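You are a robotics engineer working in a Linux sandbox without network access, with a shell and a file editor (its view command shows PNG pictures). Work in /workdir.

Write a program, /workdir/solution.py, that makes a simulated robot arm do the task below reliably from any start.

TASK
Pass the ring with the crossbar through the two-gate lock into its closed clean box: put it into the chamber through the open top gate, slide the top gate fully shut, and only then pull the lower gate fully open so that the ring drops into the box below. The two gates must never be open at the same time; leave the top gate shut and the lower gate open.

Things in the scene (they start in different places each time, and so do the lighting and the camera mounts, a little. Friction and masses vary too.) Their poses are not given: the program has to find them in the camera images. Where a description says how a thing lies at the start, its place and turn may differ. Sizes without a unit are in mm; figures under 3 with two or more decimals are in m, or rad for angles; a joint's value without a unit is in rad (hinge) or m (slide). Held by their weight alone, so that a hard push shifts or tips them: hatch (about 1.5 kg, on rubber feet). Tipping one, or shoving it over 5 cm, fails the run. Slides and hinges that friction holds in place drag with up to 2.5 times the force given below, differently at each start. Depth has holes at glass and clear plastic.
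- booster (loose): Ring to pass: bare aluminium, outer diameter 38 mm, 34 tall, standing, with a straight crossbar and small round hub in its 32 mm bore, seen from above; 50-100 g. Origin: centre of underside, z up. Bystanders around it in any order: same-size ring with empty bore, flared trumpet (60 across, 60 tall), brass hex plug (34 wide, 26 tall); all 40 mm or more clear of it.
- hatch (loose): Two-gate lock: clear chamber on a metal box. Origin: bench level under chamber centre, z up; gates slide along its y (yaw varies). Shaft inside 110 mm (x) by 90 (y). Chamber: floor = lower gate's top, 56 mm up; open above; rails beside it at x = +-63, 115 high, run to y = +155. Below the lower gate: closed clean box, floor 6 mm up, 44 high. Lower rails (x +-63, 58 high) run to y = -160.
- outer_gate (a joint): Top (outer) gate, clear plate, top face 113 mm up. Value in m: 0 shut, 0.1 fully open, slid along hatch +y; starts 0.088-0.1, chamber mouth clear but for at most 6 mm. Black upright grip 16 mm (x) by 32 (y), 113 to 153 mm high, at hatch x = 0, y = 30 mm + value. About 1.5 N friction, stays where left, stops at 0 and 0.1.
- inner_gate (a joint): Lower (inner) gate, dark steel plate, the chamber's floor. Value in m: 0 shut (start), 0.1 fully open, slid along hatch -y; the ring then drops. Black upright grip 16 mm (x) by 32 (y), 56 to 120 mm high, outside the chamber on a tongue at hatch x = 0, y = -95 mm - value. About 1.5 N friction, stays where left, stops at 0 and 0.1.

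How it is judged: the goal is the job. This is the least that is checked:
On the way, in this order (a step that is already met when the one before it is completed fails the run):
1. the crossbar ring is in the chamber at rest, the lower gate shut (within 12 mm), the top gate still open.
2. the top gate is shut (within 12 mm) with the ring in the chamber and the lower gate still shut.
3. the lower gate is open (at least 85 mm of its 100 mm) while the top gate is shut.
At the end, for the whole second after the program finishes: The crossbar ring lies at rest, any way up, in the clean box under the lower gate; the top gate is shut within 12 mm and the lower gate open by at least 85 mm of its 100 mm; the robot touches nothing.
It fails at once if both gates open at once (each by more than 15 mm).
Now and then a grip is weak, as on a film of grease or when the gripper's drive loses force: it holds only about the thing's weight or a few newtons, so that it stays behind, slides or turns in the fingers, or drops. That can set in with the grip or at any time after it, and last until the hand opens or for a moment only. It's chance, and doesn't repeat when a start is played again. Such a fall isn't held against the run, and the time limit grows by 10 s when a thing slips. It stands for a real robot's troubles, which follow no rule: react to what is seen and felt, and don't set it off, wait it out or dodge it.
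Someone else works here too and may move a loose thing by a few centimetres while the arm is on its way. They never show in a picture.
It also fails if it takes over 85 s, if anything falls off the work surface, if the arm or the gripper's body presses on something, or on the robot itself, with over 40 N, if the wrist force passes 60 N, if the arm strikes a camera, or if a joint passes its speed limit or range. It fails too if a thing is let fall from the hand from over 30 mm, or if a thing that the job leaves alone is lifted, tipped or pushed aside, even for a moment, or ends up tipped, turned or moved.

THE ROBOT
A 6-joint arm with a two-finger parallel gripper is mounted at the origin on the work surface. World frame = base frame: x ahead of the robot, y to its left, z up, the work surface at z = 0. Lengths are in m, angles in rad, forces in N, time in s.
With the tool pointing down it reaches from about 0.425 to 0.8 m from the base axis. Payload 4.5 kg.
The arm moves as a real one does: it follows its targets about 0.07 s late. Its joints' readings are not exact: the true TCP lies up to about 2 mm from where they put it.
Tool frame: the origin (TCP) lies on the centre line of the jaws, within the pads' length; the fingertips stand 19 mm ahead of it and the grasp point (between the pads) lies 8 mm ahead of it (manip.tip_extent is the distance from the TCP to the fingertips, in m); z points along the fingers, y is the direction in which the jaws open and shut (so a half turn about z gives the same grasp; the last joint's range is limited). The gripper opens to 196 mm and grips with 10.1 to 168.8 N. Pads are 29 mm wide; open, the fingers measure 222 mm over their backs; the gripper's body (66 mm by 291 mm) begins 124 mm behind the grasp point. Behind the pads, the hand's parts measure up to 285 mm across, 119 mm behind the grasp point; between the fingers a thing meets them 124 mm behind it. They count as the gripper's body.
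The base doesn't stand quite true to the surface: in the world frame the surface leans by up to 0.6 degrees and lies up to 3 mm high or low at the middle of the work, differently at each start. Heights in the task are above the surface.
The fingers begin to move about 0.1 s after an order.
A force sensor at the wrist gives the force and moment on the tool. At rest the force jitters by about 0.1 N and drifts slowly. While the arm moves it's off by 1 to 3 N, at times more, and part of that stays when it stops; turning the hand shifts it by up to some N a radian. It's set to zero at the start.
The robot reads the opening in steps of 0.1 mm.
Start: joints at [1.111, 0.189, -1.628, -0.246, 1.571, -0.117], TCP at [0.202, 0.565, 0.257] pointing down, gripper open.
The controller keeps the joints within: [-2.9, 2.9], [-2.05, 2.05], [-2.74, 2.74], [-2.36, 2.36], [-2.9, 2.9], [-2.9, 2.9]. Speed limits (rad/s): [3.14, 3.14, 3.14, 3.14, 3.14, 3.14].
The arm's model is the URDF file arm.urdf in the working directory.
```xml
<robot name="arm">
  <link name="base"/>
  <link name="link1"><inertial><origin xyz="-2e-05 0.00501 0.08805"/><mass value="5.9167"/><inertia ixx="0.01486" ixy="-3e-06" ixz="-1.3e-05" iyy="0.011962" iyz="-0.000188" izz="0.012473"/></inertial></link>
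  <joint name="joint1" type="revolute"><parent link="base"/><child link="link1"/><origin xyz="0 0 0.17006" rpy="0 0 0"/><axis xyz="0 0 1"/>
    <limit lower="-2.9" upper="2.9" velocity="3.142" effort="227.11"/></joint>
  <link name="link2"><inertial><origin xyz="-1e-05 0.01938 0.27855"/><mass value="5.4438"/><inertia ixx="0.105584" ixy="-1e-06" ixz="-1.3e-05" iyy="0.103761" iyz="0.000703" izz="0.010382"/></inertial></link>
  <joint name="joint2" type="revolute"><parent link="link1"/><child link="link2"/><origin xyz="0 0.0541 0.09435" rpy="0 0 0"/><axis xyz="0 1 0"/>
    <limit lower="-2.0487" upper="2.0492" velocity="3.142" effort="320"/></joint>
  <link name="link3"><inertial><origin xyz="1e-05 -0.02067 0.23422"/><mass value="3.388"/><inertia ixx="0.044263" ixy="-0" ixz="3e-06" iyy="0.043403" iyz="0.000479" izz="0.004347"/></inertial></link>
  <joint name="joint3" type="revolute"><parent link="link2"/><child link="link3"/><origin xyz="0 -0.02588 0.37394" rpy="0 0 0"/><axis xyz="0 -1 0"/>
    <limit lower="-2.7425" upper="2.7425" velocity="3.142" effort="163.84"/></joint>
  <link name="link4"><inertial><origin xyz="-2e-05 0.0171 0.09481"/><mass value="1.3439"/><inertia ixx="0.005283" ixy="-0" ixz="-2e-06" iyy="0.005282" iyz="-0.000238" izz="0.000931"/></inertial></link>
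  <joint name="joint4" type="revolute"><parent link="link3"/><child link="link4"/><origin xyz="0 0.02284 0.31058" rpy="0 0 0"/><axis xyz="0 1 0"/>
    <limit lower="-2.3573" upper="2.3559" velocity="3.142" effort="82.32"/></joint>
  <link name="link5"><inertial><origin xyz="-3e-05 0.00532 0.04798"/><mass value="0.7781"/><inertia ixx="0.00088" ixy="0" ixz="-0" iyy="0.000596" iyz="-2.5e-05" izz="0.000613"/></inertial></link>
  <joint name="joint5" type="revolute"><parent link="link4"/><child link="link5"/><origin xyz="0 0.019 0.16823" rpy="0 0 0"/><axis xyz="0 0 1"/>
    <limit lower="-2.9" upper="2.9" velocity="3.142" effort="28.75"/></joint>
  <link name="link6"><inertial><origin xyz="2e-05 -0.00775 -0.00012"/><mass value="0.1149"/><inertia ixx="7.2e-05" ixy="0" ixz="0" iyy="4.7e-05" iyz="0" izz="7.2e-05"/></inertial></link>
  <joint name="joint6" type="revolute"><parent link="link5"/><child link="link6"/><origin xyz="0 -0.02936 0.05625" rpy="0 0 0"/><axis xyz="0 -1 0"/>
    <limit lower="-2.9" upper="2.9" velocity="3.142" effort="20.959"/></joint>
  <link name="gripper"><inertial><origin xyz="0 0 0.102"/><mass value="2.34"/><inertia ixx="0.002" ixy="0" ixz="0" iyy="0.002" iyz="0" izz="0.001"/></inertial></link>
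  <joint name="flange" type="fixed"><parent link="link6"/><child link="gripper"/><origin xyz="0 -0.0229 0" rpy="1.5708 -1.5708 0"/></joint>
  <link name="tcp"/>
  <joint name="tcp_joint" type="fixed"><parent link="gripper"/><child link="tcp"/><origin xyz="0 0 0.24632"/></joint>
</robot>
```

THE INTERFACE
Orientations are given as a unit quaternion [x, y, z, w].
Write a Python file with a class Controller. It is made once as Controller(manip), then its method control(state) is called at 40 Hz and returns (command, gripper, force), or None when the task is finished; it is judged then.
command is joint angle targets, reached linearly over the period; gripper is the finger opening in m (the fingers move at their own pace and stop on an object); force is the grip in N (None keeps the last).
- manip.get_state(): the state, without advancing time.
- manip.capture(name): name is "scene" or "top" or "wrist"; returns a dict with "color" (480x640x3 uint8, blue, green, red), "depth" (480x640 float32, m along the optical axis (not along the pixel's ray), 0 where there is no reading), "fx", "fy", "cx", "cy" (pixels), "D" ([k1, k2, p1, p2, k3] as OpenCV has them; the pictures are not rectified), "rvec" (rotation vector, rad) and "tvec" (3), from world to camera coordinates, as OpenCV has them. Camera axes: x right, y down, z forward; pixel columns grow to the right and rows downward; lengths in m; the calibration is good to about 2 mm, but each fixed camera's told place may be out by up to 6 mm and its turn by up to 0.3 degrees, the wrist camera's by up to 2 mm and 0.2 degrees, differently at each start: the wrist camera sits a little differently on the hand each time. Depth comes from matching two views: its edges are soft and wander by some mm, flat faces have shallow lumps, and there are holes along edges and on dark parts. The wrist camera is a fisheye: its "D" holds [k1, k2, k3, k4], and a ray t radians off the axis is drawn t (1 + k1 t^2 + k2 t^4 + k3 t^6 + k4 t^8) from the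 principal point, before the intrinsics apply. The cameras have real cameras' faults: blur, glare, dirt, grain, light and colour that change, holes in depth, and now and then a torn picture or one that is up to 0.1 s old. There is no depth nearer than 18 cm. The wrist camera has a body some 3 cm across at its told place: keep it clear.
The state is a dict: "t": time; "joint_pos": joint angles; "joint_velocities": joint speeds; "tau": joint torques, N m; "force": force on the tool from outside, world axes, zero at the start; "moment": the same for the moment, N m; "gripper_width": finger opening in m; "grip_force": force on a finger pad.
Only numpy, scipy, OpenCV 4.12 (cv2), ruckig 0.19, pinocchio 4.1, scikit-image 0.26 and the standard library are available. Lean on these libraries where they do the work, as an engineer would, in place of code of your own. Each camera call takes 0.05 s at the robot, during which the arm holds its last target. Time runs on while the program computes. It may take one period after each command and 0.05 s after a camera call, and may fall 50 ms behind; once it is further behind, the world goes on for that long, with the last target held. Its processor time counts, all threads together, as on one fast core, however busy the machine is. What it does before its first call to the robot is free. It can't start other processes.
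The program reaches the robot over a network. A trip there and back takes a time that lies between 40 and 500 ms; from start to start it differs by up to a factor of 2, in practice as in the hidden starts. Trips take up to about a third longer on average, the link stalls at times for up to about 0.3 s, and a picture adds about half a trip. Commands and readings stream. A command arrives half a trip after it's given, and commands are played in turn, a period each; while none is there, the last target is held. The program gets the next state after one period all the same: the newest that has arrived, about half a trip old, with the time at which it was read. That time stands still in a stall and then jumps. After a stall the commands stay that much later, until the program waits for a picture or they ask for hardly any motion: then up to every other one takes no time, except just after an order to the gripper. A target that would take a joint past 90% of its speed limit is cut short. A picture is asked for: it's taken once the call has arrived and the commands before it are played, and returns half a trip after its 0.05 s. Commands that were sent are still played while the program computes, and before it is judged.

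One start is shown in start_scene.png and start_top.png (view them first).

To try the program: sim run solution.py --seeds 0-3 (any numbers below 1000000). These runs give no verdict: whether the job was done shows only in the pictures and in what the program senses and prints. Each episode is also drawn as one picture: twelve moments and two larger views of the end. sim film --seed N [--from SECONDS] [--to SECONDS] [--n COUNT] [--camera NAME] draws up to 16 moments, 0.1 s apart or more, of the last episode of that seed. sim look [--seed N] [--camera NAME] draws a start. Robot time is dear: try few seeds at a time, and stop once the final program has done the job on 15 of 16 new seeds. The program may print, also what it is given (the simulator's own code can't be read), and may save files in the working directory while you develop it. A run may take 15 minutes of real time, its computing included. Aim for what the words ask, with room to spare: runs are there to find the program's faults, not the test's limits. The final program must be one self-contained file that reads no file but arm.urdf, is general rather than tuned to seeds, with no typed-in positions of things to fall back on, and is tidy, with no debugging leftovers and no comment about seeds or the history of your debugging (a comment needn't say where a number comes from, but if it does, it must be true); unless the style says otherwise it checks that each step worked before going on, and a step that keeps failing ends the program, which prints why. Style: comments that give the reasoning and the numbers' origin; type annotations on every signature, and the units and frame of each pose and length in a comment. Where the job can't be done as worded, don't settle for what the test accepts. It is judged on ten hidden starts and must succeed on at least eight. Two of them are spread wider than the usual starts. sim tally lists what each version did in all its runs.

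View /workdir/start_scene.png

View /workdir/start_top.png

```bash
cd /workdir; ls -la; sim --help; sim run --help; sim look --help; sim film --help; nproc; python3 -V; cat arm.urdf | head -50
```

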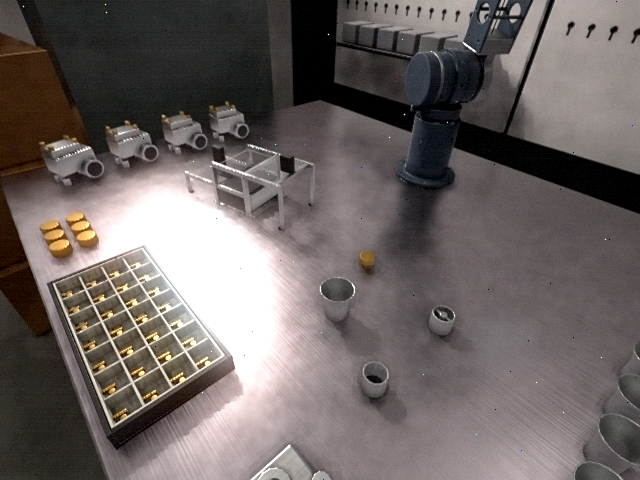

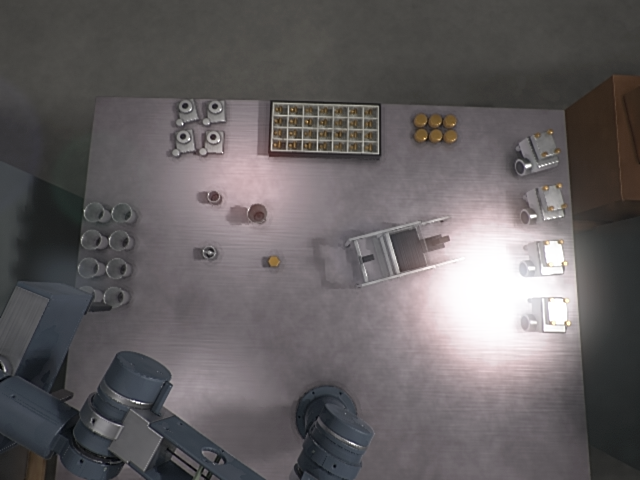

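```text
total 828
drwxr-xr-x  3 agent agent   4096 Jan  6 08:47 .
drwxr-xr-x 23 root  root    4096 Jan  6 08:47 ..
-rw-r--r--  1 agent agent   3059 Jan  1  1970 arm.urdf
drwxr-xr-x  2 agent agent   4096 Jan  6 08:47 pics
-rw-r--r--  1 agent agent 491906 Jan  1  1970 start_scene.png
-rw-r--r--  1 agent agent 333317 Jan  1  1970 start_top.png
usage: sim [-h] {run,look,film,tally} ...

positional arguments:
  {run,look,film,tally}

options:
  -h, --help            show this help message and exit
usage: sim run [-h] [--seeds SEEDS] [--film] program

positional arguments:
  program

options:
  -h, --help     show this help message and exit
  --seeds SEEDS
  --film
usage: sim look [-h] [--seed SEED] [--camera CAMERA]

options:
  -h, --help       show this help message and exit
  --seed SEED
  --camera CAMERA
usage: sim film [-h] [--seed SEED] [--from START] [--to STOP] [--n N]
                [--camera CAMERA]

options:
  -h, --help       show this help message and exit
  --seed SEED
  --from START
  --to STOP
  --n N
  --camera CAMERA
4
Python 3.13.15
<robot name="arm">
  <link name="base"/>
  <link name="link1"><inertial><origin xyz="-2e-05 0.00501 0.08805"/><mass value="5.9167"/><inertia ixx="0.01486" ixy="-3e-06" ixz="-1.3e-05" iyy="0.011962" iyz="-0.000188" izz="0.012473"/></inertial></link>
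  <joint name="joint1" type="revolute"><parent link="base"/><child link="link1"/><origin xyz="0 0 0.17006" rpy="0 0 0"/><axis xyz="0 0 1"/>
    <limit lower="-2.9" upper="2.9" velocity="3.142" effort="227.11"/></joint>
  <link name="link2"><inertial><origin xyz="-1e-05 0.01938 0.27855"/><mass value="5.4438"/><inertia ixx="0.105584" ixy="-1e-06" ixz="-1.3e-05" iyy="0.103761" iyz="0.000703" izz="0.010382"/></inertial></link>
  <joint name="joint2" type="revolute"><parent link="link1"/><child link="link2"/><origin xyz="0 0.0541 0.09435" rpy="0 0 0"/><axis xyz="0 1 0"/>
    <limit lower="-2.0487" upper="2.0492" velocity="3.142" effort="320"/></joint>
  <link name="link3"><inertial><origin xyz="1e-05 -0.02067 0.23422"/><mass value="3.388"/><inertia ixx="0.044263" ixy="-0" ixz="3e-06" iyy="0.043403" iyz="0.000479" izz="0.004347"/></inertial></link>
  <joint name="joint3" type="revolute"><parent link="link2"/><child link="link3"/><origin xyz="0 -0.02588 0.37394" rpy="0 0 0"/><axis xyz="0 -1 0"/>
    <limit lower="-2.7425" upper="2.7425" velocity="3.142" effort="163.84"/></joint>
  <link name="link4"><inertial><origin xyz="-2e-05 0.0171 0.09481"/><mass value="1.3439"/><inertia ixx="0.005283" ixy="-0" ixz="-2e-06" iyy="0.005282" iyz="-0.000238" izz="0.000931"/></inertial></link>
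  <joint name="joint4" type="revolute"><parent link="link3"/><child link="link4"/><origin xyz="0 0.02284 0.31058" rpy="0 0 0"/><axis xyz="0 1 0"/>
    <limit lower="-2.3573" upper="2.3559" velocity="3.142" effort="82.32"/></joint>
  <link name="link5"><inertial><origin xyz="-3e-05 0.00532 0.04798"/><mass value="0.7781"/><inertia ixx="0.00088" ixy="0" ixz="-0" iyy="0.000596" iyz="-2.5e-05" izz="0.000613"/></inertial></link>
  <joint name="joint5" type="revolute"><parent link="link4"/><child link="link5"/><origin xyz="0 0.019 0.16823" rpy="0 0 0"/><axis xyz="0 0 1"/>
    <limit lower="-2.9" upper="2.9" velocity="3.142" effort="28.75"/></joint>
  <link name="link6"><inertial><origin xyz="2e-05 -0.00775 -0.00012"/><mass value="0.1149"/><inertia ixx="7.2e-05" ixy="0" ixz="0" iyy="4.7e-05" iyz="0" izz="7.2e-05"/></inertial></link>
  <joint name="joint6" type="revolute"><parent link="link5"/><child link="link6"/><origin xyz="0 -0.02936 0.05625" rpy="0 0 0"/><axis xyz="0 -1 0"/>
    <limit lower="-2.9" upper="2.9" velocity="3.142" effort="20.959"/></joint>
  <link name="gripper"><inertial><origin xyz="0 0 0.102"/><mass value="2.34"/><inertia ixx="0.002" ixy="0" ixz="0" iyy="0.002" iyz="0" izz="0.001"/></inertial></link>
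  <joint name="flange" type="fixed"><parent link="link6"/><child link="gripper"/><origin xyz="0 -0.0229 0" rpy="1.5708 -1.5708 0"/></joint>
  <link name="tcp"/>
  <joint name="tcp_joint" type="fixed"><parent link="gripper"/><child link="tcp"/><origin xyz="0 0 0.24632"/></joint>
</robot>
```

```bash
cd /workdir; for s in 0 1 2 3 4 5; do sim look --seed $s --camera top; done; sim look --seed 0 --camera wrist; sim look --seed 1; ls pics; sim tally
```

```text
picture: /workdir/pics/look_1.png
picture: /workdir/pics/look_2.png
picture: /workdir/pics/look_3.png
picture: /workdir/pics/look_4.png
picture: /workdir/pics/look_5.png
picture: /workdir/pics/look_6.png
picture: /workdir/pics/look_7.png
picture: /workdir/pics/look_8.png
look_1.png
look_2.png
look_3.png
look_4.png
look_5.png
look_6.png
look_7.png
look_8.png
no runs yet
```

```bash
cd /workdir; python3 -c "
import cv2,numpy as np
im=[cv2.imread(f'pics/look_{i}.png') for i in range(1,9)]
print([i.shape for i in im])
cv2.imwrite('m.png',np.vstack([np.hstack(im[0:3]),np.hstack(im[3:6]),np.hstack(im[6:8]+[im[7]*0])]))"; python3 -c "import matplotlib; print(1)"
```

View /workdir/m.png

```text
[(480, 640, 3), (480, 640, 3), (480, 640, 3), (480, 640, 3), (480, 640, 3), (480, 640, 3), (480, 640, 3), (480, 640, 3)]
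Traceback (most recent call last):
  File "<string>", line 1, in <module>
    import matplotlib; print(1)
    ^^^^^^^^^^^^^^^^^
ModuleNotFoundError: No module named 'matplotlib'
```

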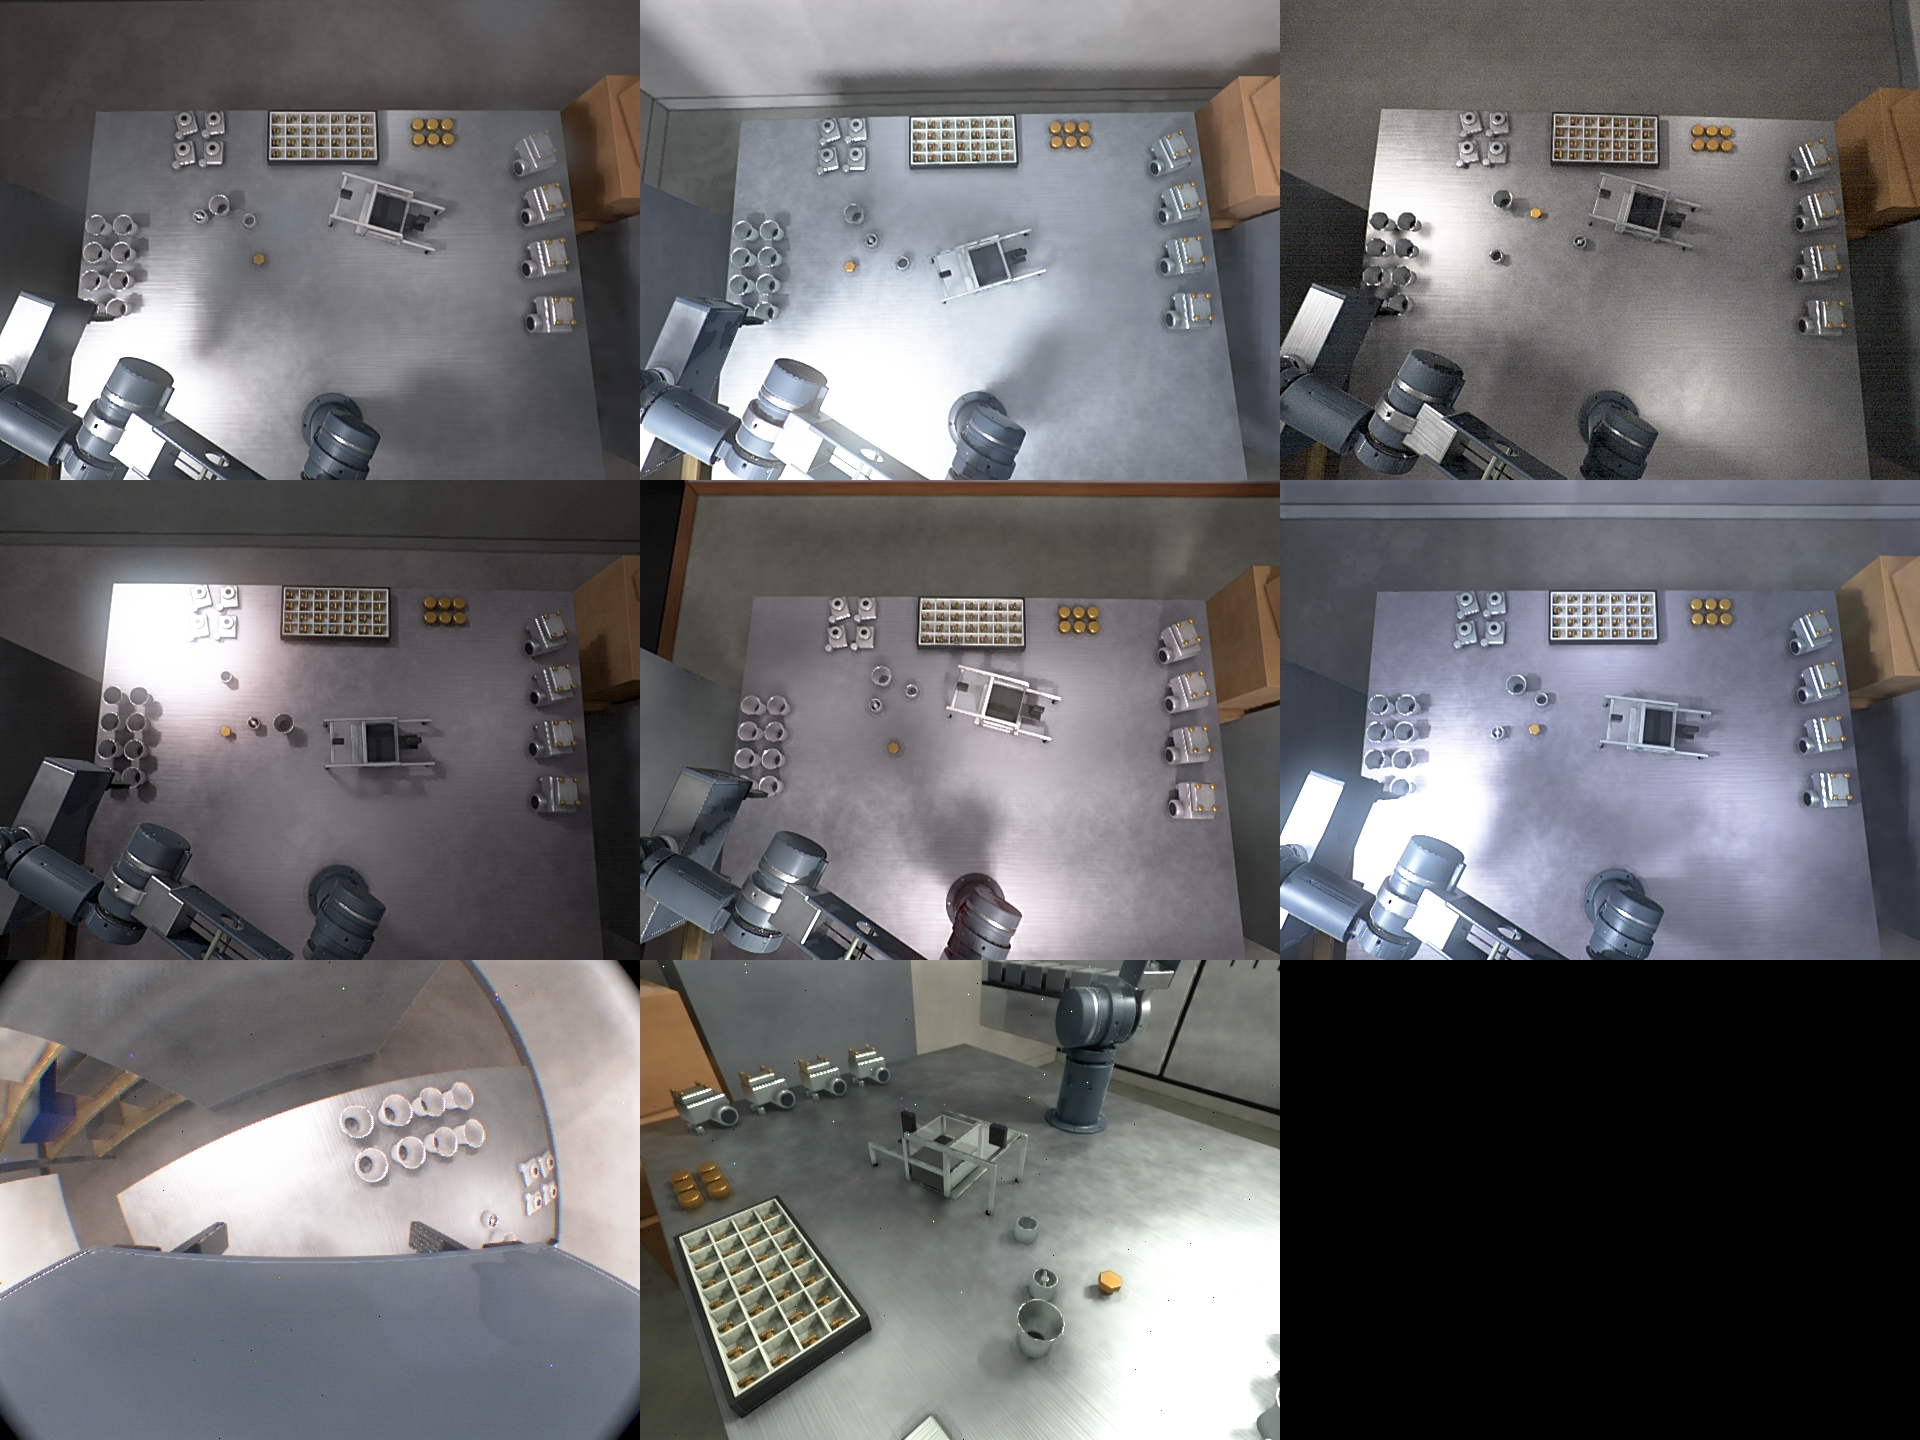

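```bash
cd /workdir; mkdir -p dev data; cat > dev/p0.py <<'E'
import numpy as np, cv2, pickle, pinocchio as pin, time
class Controller:
    def __init__(s,m):
        s.m=m; s.n=0
        print([a for a in dir(m) if not a.startswith('_')], m.tip_extent)
    def control(s,st):
        s.n+=1
        if s.n==1:
            s.q=np.array(st['joint_pos'])
            print(st)
            mod=pin.buildModelFromUrdf('arm.urdf'); d=mod.createData()
            pin.framesForwardKinematics(mod,d,s.q); T=d.oMf[mod.getFrameId('tcp')].homogeneous
            print(T)
            out={}
            for c in ['scene','top','wrist']:
                im=s.m.capture(c); out[c]=im
                print(c,s.m.get_state()['t'],{k:v for k,v in im.items() if k not in('color','depth')})
                R=cv2.Rodrigues(np.array(im['rvec']))[0]; C=np.eye(4); C[:3,:3]=R.T; C[:3,3]=-R.T@np.ravel(im['tvec'])
                print(C.round(4))
                if c=='wrist': print((np.linalg.inv(T)@C).round(4))
            pickle.dump(out,open('data/p0.pkl','wb'))
        print(s.n,st['t'])
        if s.n>8: return None
        return s.q,0.1,None
E
sim run dev/p0.py --seeds 0
```

```text
seed 0: ran (2.63 s)
  peaks (forces smoothed over 0.04 s; joint_speed as a share of its limit): {'wrist_N': 0.06, 'joint_speed': 0.0}
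  printed:
    ['PlanningError', 'capture', 'get_state', 'tip_extent'] 0.019
    {'t': 0.0, 'joint_pos': array([ 1.11099907,  0.18887941, -1.62876807, -0.24562031,  1.57080403,
           -0.11700461]), 'joint_velocities': array([ 0.00034948, -0.00096575, -0.00069115, -0.00045268, -0.00071309,
           -0.00018152]), 'tau': array([-6.29287574e-02, -4.30561798e+01,  2.91823101e+01, -8.18961997e+00,
           -3.25814346e-02,  2.98668985e-03]), 'force': array([0., 0., 0.]), 'moment': array([-4.26964389e-05, -6.00752536e-04,  3.63401457e-04]), 'grip_force': 0.0, 'gripper_width': 0.19653099999999998}
    [[ 3.36121695e-01  9.41818399e-01 -5.56571836e-04  2.01470909e-01]
     [ 9.41817771e-01 -3.36122120e-01 -1.09836754e-03  5.64733665e-01]
     [-1.22153886e-03 -1.55004087e-04 -9.99999242e-01  2.56952717e-01]
     [ 0.00000000e+00  0.00000000e+00  0.00000000e+00  1.00000000e+00]]
    scene 0.2583 {'fx': 348.66666666666663, 'fy': 348.66666666666663, 'cx': 319.8333333333333, 'cy': 239.83333333333334, 'D': array([0., 0., 0., 0., 0.]), 'rvec': array([ 0.86055027,  2.48215561, -1.12273287]), 'tvec': array([ 0.34793166, -0.21732908,  1.00278023])}
    [[-0.782   0.4025 -0.476   0.8368]
     [ 0.6232  0.5195 -0.5845  0.4822]
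     [ 0.012  -0.7537 -0.6571  0.491 ]
     [ 0.      0.      0.      1.    ]]
    top 0.5667 {'fx': 393.66, 'fy': 392.64, 'cx': 311.07, 'cy': 241.75, 'D': array([-0.05142,  0.05377, -0.00019,  0.00067, -0.01749]), 'rvec': array([ 2.12088887, -2.13713892,  0.18234645]), 'tvec': array([0.06128092, 0.51480884, 1.09026118])}
    [[-0.0073 -0.9849  0.1731  0.3187]
     [-1.      0.0078  0.0025  0.0546]
     [-0.0038 -0.1731 -0.9849  1.1631]
     [ 0.      0.      0.      1.    ]]
    wrist 0.9083 {'fx': 246.508, 'fy': 246.572, 'cx': 308.144, 'cy': 253.012, 'D': array([-0.02361,  0.00321, -0.00162, -0.00013]), 'rvec': array([-2.90198151,  0.50249936,  0.04948402]), 'tvec': array([0.01250582, 0.5629544 , 0.607217  ])}
    [[ 9.418e-01 -3.296e-01 -6.600e-02  2.139e-01]
     [-3.362e-01 -9.232e-01 -1.862e-01  6.370e-01]
     [ 4.000e-04  1.976e-01 -9.803e-01  4.840e-01]
     [ 0.000e+00  0.000e+00  0.000e+00  1.000e+00]]
    [[-1.000e-04 -9.805e-01 -1.964e-01  7.190e-02]
     [ 1.000e+00 -2.000e-04  6.000e-04 -1.260e-02]
     [-6.000e-04 -1.964e-01  9.805e-01 -2.272e-01]
     [ 0.000e+00  0.000e+00  0.000e+00  1.000e+00]]
    1 0.0
    2 0.925
    3 0.9583
    4 0.9917
    5 1.0167
    6 1.0333
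    7 1.0667
    8 1.0917
    9 1.1
seed 0 drawn, picture: /workdir/pics/film_1_0.png
1 run
```

```bash
cd /workdir; cat > dev/u.py <<'E'
import numpy as np, cv2, pickle
def rays(im):
    K=np.array([[im['fx'],0,im['cx']],[0,im['fy'],im['cy']],[0,0,1]]);D=np.array(im['D'],float)
    g=np.stack(np.meshgrid(np.arange(640),np.arange(480)),-1).reshape(-1,1,2).astype(float)
    u=cv2.fisheye.undistortPoints(g,K,D) if len(D)==4 else cv2.undistortPoints(g,K,D)
    return np.concatenate([u.reshape(480,640,2),np.ones((480,640,1))],-1)
def cloud(im):
    R=cv2.Rodrigues(np.array(im['rvec']))[0]
    P=(rays(im)*im['depth'][...,None]-np.ravel(im['tvec']))@R
    P[im['depth']<=0]=np.nan
    return P
def hcol(z,lo=-.01,hi=.16):
    c=cv2.applyColorMap(np.clip((np.nan_to_num(z)-lo)/(hi-lo)*255,0,255).astype(np.uint8),cv2.COLORMAP_TURBO); c[np.isnan(z)]=0; return c
E
python3 -c "
import sys; sys.path.insert(0,'dev')
from u import *
o=pickle.load(open('data/p0.pkl','rb'))
r=[np.hstack([o[c]['color'],hcol(cloud(o[c])[...,2])]) for c in o]
t=r[1]
z=np.hstack([cv2.resize(t[150:290,160:480],None,fx=2,fy=2),cv2.resize(t[150:290,800:1120],None,fx=2,fy=2,interpolation=0)])
cv2.imwrite('m.png',np.vstack(r+[z]))
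P=cloud(o['top'])
for u,v in [(200,215),(258,258),(390,210),(120,230),(210,160),(320,165),(530,210),(430,140),(300,300)]: print(u,v,P[v,u])
"
```

View /workdir/m.png

```text
200 215 [0.5998904  0.38531837 0.03647472]
258 258 [0.47076994 0.211709   0.03206869]
390 210 [ 0.60540171 -0.17237691  0.05535249]
120 230 [0.55209418 0.61158439 0.05772206]
210 160 [0.77742795 0.36626723 0.02258096]
320 165 [0.76234154 0.02814979 0.00976564]
530 210 [ 0.60395094 -0.58590157  0.05078369]
430 140 [ 0.83534752 -0.31205056  0.02673602]
300 300 [0.34963757 0.09092317 0.00738334]
```

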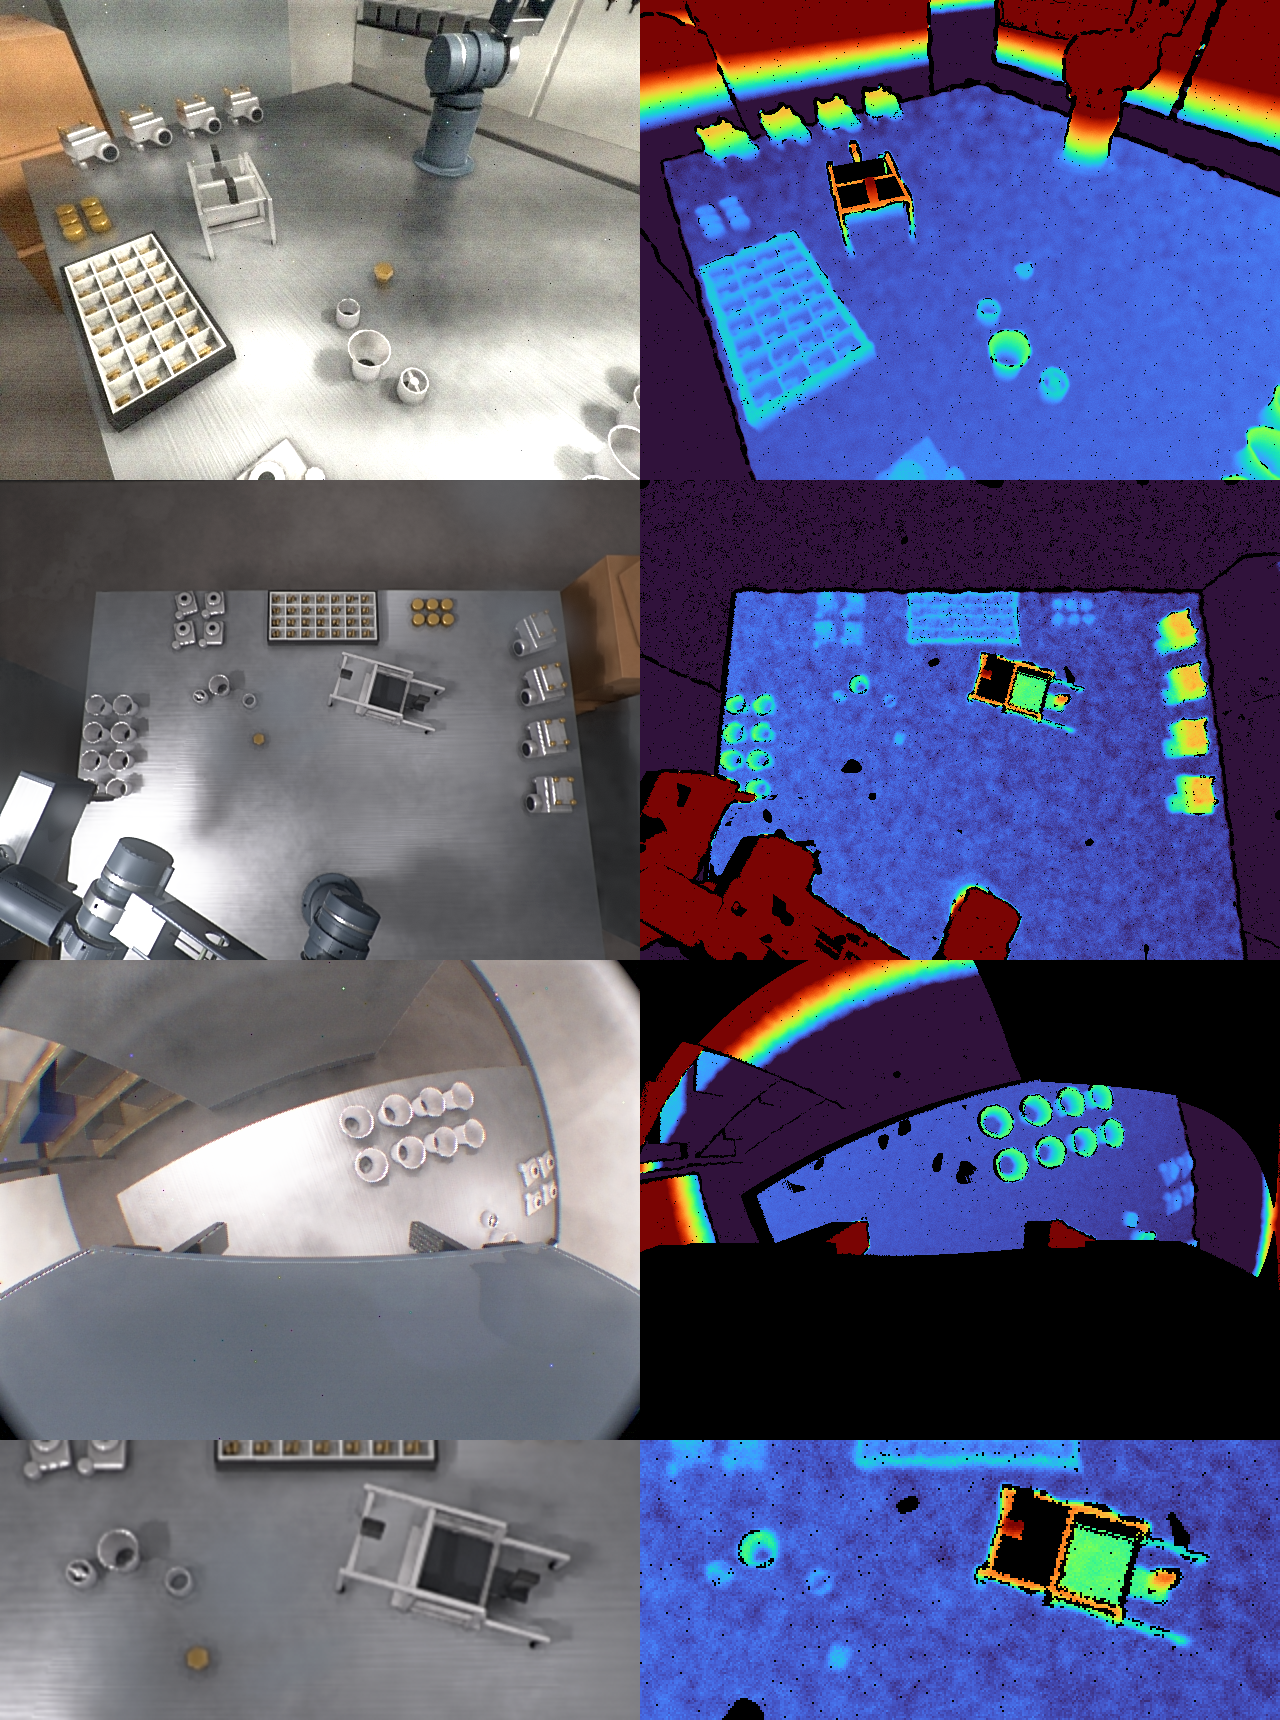

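```bash
cd /workdir; cat > dev/p1.py <<'E'
import numpy as np, cv2, pickle, pinocchio as pin, time, ruckig, os
def rays(im):
    K=np.array([[im['fx'],0,im['cx']],[0,im['fy'],im['cy']],[0,0,1]]);D=np.array(im['D'],float)
    g=np.stack(np.meshgrid(np.arange(640),np.arange(480)),-1).reshape(-1,1,2).astype(float)
    u=cv2.fisheye.undistortPoints(g,K,D) if len(D)==4 else cv2.undistortPoints(g,K,D)
    return np.concatenate([u.reshape(480,640,2),np.ones((480,640,1))],-1)
def cloud(im):
    R=cv2.Rodrigues(np.array(im['rvec']))[0]
    P=(rays(im)*im['depth'][...,None]-np.ravel(im['tvec']))@R
    return P[im['depth']>0]
def coarse(P):
    c=.005;n=(200,260);o=np.array([0,-.65])
    def grid(m):
        i=((P[m,:2]-o)/c).astype(int);i=i[((i>=0)&(i<n)).all(1)];g=np.zeros(n,np.float32);g[i[:,0],i[:,1]]=1;return g
    z=P[:,2];hi=grid((z>.095)&(z<.135));mid=grid((z>.04)&(z<.075))
    a=np.arange(-36,37)*c;X,Y=np.meshgrid(a,a,indexing='ij');best=(-1e9,)
    for yaw in np.radians(np.arange(-180,180,4)):
        x=X*np.cos(yaw)+Y*np.sin(yaw);y=-X*np.sin(yaw)+Y*np.cos(yaw)
        rail=abs(abs(x)-.063)<.008;fl=(abs(x)<.045)&(abs(y)<.035)
        th=(rail&(y>-.05)&(y<.155))*1.-fl*1.;tm=fl*.5+(rail&(y<-.06)&(y>-.16))
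        s=cv2.matchTemplate(hi,th.astype('f'),cv2.TM_CCORR)+cv2.matchTemplate(mid,tm.astype('f'),cv2.TM_CCORR)
        i=np.unravel_index(s.argmax(),s.shape)
        if s[i]>best[0]:best=(s[i],o+(np.array(i)+36.5)*c,yaw)
    return best
class Controller:
    def __init__(s,m):
        s.m=m;s.mod=pin.buildModelFromUrdf('arm.urdf');s.d=s.mod.createData();s.f=s.mod.getFrameId('tcp');s.g=s.run();s.w=.06;s.out=[]
    def ik(s,p):
        c,n=np.cos(p[3]),np.sin(p[3]);T=pin.SE3(np.array([[c,n,0],[n,-c,0],[0,0,-1.]]),np.array(p[:3]));q=s.q.copy()
        for _ in range(20):
            pin.framesForwardKinematics(s.mod,s.d,q);e=pin.log6(s.d.oMf[s.f].actInv(T)).vector
            if np.linalg.norm(e)<1e-6:break
            q+=np.linalg.solve(pin.computeFrameJacobian(s.mod,s.d,q,s.f),e)
        return q
    def move(s,p):
        i=ruckig.InputParameter(4);i.current_position=list(s.p);i.target_position=list(p)
        i.max_velocity=[.4,.4,.4,1.6];i.max_acceleration=[1,1,1,4];i.max_jerk=[6,6,6,25];i.synchronization=ruckig.Synchronization.Phase
        tr=ruckig.Trajectory(4);ruckig.Ruckig(4).calculate(i,tr)
        for t in np.arange(.025,tr.duration+.3,.025):
            s.p=np.array(tr.at_time(min(t,tr.duration))[0]);s.q=s.ik(s.p);yield
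    def cap(s,c):
        im=s.m.capture(c);im['name']=c;im['p']=s.p.copy();im['st']=s.m.get_state();s.out.append(im);print(c,im['st']['t'],s.q.round(2),im['st']['force'].round(2));return im
    def run(s):
        s.q=np.array(s.st['joint_pos']);pin.framesForwardKinematics(s.mod,s.d,s.q);T=s.d.oMf[s.f].homogeneous
        s.p=np.r_[T[:3,3],np.arctan2(T[1,0],T[0,0])]
        P=cloud(s.cap('top'));s.cap('scene')
        sc,h,yaw=coarse(P);print(sc,h,yaw)
        s.out[0]['h']=np.r_[h,yaw]
        yield from s.move([.48,.26,.2,0]);s.cap('wrist')
        yield from s.move([.55,.33,.2,yaw-np.pi/2]);s.cap('wrist')
        yield from s.move([.55,.33,.1,yaw-np.pi/2]);s.cap('wrist')
        yield from s.move([.55,.33,.2,yaw-np.pi/2])
        ey=np.array([-np.sin(yaw),np.cos(yaw)]);ex=np.array([np.cos(yaw),np.sin(yaw)])
        for x,y,z in[(0,.13,.2),(0,.06,.2),(0,0,.2),(0,-.095,.2),(-.09,.1,.2),(0,.1,.28)]:
            yield from s.move([*(h+y*ey+x*ex),z,yaw-np.pi/2]);s.cap('wrist')
        s.cap('scene')
        pickle.dump(s.out,open('data/p1_%d.pkl'%round(h[0]*1e3+h[1]*1e6),'wb'))
    def control(s,st):
        s.st=st
        try: next(s.g)
        except StopIteration: return None
        return s.q,s.w,None
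E
sim run dev/p1.py --seeds 0-3; ls data
```

```text
seed 0: ran (18.64 s, 0.16 s of it while the program computed)
  peaks (forces smoothed over 0.04 s; joint_speed as a share of its limit): {'wrist_N': 3.64, 'joint_speed': 0.53}
  printed:
    top 0.2583 [ 1.11  0.19 -1.63 -0.25  1.57 -0.12] [-0.06  0.1   0.07]
    scene 0.625 [ 1.11  0.19 -1.63 -0.25  1.57 -0.12] [-0.12 -0.07 -0.02]
    341.0 [ 0.5975 -0.1575] -0.2792526803190927
    wrist 2.6833 [ 0.37  0.1  -1.93 -0.46  1.57  0.37] [ 2.05 -2.26 -0.37]
    wrist 5.025 [ 0.43  0.34 -1.62 -0.39  1.57  2.28] [-1.47 -5.56 -0.28]
    wrist 6.4833 [ 0.43  0.48 -1.78 -0.69  1.57  2.28] [-1.12 -5.23 -0.29]
    wrist 9.6917 [-0.16  0.33 -1.64 -0.4   1.57  1.69] [-0.89 -5.43  0.07]
    wrist 11.025 [-0.27  0.3  -1.69 -0.41  1.57  1.58] [-0.96 -5.45  0.23]
    wrist 12.3333 [-0.37  0.28 -1.7  -0.41  1.57  1.48] [-0.45 -5.29 -0.04]
    wrist 13.7417 [-0.52  0.3  -1.68 -0.41  1.57  1.33] [-1.41 -5.6   0.01]
    wrist 15.5 [-0.2   0.09 -1.94 -0.46  1.57  1.65] [-1.17 -6.04  0.04]
    wrist 16.925 [-0.21  0.25 -1.48 -0.16  1.57  1.64] [-0.75 -5.38 -0.37]
    scene 17.25 [-0.21  0.25 -1.48 -0.16  1.57  1.64] [-1.25 -5.27 -0.28]
seed 1: ran (17.9 s, 0.12 s of it while the program computed)
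  peaks (forces smoothed over 0.04 s; joint_speed as a share of its limit): {'wrist_N': 3.62, 'joint_speed': 0.53}
  printed:
    top 0.2417 [ 1.11  0.19 -1.63 -0.25  1.57 -0.12] [-0.01  0.03  0.08]
    scene 0.5667 [ 1.11  0.19 -1.63 -0.25  1.57 -0.12] [0.02 0.07 0.05]
    266.5 [ 0.4425 -0.0275] 0.2792526803190927
    wrist 2.6833 [ 0.37  0.1  -1.93 -0.46  1.57  0.37] [-2.1   0.44  0.02]
    wrist 4.6833 [ 0.43  0.34 -1.62 -0.39  1.57  1.72] [-3.14  2.52 -0.27]
    wrist 6.1417 [ 0.43  0.48 -1.78 -0.69  1.57  1.72] [-3.11  2.19  0.15]
    wrist 9.0167 [ 0.07 -0.26 -2.25 -0.42  1.57  1.36] [-3.06  2.41 -0.07]
    wrist 10.3833 [-0.09 -0.23 -2.23 -0.43  1.57  1.2 ] [-2.72  2.12 -0.14]
    wrist 11.7 [-0.22 -0.18 -2.2  -0.45  1.57  1.07] [-2.9   1.94 -0.09]
    wrist 13.125 [-0.39 -0.06 -2.1  -0.46  1.57  0.9 ] [-3.02  2.62  0.31]
    wrist 14.7417 [-0.08 -0.57 -2.4  -0.27  1.57  1.21] [-3.16  2.2   0.09]
    wrist 16.175 [-0.   -0.32 -2.02 -0.13  1.57  1.29] [-3.47  2.29 -0.07]
    scene 16.4833 [-0.   -0.32 -2.02 -0.13  1.57  1.29] [-3.55  2.12  0.02]
seed 2: ran (17.82 s, 0.17 s of it while the program computed)
  peaks (forces smoothed over 0.04 s; joint_speed as a share of its limit): {'wrist_N': 4.57, 'joint_speed': 0.53}; upsets: ['booster was moved 19 mm at 14.2 s']
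  printed:
    top 0.1917 [ 1.11  0.19 -1.63 -0.25  1.57 -0.12] [ 0.24 -0.03 -0.13]
    scene 0.4917 [ 1.11  0.19 -1.63 -0.25  1.57 -0.12] [ 0.   -0.16  0.02]
    284.0 [ 0.6125 -0.0975] -0.20943951023931956
    wrist 2.5167 [ 0.37  0.1  -1.93 -0.46  1.57  0.37] [-1.05 -0.66 -0.11]
    wrist 4.775 [ 0.43  0.34 -1.62 -0.39  1.57  2.21] [-0.15  0.5   0.22]
    wrist 6.1667 [ 0.43  0.48 -1.78 -0.69  1.57  2.21] [-1.3   0.18  0.39]
    wrist 9.1417 [-0.06  0.34 -1.62 -0.39  1.57  1.72] [-0.83  0.16 -0.34]
    wrist 10.4167 [-0.17  0.31 -1.67 -0.41  1.57  1.61] [-1.18  0.39 -0.35]
    wrist 11.7 [-0.27  0.29 -1.69 -0.41  1.57  1.51] [-1.32  0.32  0.24]
    wrist 13.0667 [-0.42  0.3  -1.68 -0.41  1.57  1.36] [-1.34  0.15 -0.01]
    wrist 14.7333 [-0.09  0.1  -1.93 -0.46  1.57  1.69] [-1.27  0.47  0.15]
    wrist 16.1083 [-0.11  0.26 -1.46 -0.15  1.57  1.67] [-1.75  0.55  0.19]
    scene 16.4 [-0.11  0.26 -1.46 -0.15  1.57  1.67] [-1.26  0.67 -0.02]
seed 3: ran (18.08 s, 0.17 s of it while the program computed)
  peaks (forces smoothed over 0.04 s; joint_speed as a share of its limit): {'wrist_N': 3.88, 'joint_speed': 0.53}; upsets: ['booster was moved 25 mm at 1.6 s']
  printed:
    top 0.225 [ 1.11  0.19 -1.63 -0.25  1.57 -0.12] [-0.19 -0.26 -0.18]
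    scene 0.5833 [ 1.11  0.19 -1.63 -0.25  1.57 -0.12] [-0.29 -0.09  0.06]
    263.0 [ 0.4375 -0.1125] 0.06981317007977318
    wrist 2.6583 [ 0.37  0.1  -1.93 -0.46  1.57  0.37] [-0.13 -0.62 -0.54]
    wrist 4.7583 [ 0.43  0.34 -1.62 -0.39  1.57  1.93] [-1.27 -1.08 -0.44]
    wrist 6.1917 [ 0.43  0.48 -1.78 -0.69  1.57  1.93] [-0.22 -1.02 -0.23]
    wrist 9.225 [-0.12 -0.22 -2.23 -0.43  1.57  1.38] [-0.52 -0.83 -0.69]
    wrist 10.5667 [-0.28 -0.2  -2.21 -0.44  1.57  1.22] [-0.86 -1.09 -0.55]
    wrist 11.8583 [-0.41 -0.16 -2.18 -0.45  1.57  1.09] [-0.77 -1.08 -0.75]
    wrist 13.2917 [-0.58 -0.05 -2.08 -0.47  1.57  0.92] [-0.89 -0.96 -0.6 ]
    wrist 14.975 [-0.26 -0.53 -2.39 -0.29  1.57  1.24] [-1.33 -1.01 -0.58]
    wrist 16.375 [-0.19 -0.29 -2.   -0.14  1.57  1.31] [-0.63 -1.48 -0.33]
    scene 16.6917 [-0.19 -0.29 -2.   -0.14  1.57  1.31] [-0.88 -1.47 -0.57]
seed 0 drawn, picture: /workdir/pics/film_5_0.png
seed 1 drawn, picture: /workdir/pics/film_5_1.png
seed 2 drawn, picture: /workdir/pics/film_5_2.png
seed 3 drawn, picture: /workdir/pics/film_5_3.png
4 run
p0.pkl
p1_-112063.pkl
p1_-156903.pkl
p1_-27057.pkl
p1_-96888.pkl
```

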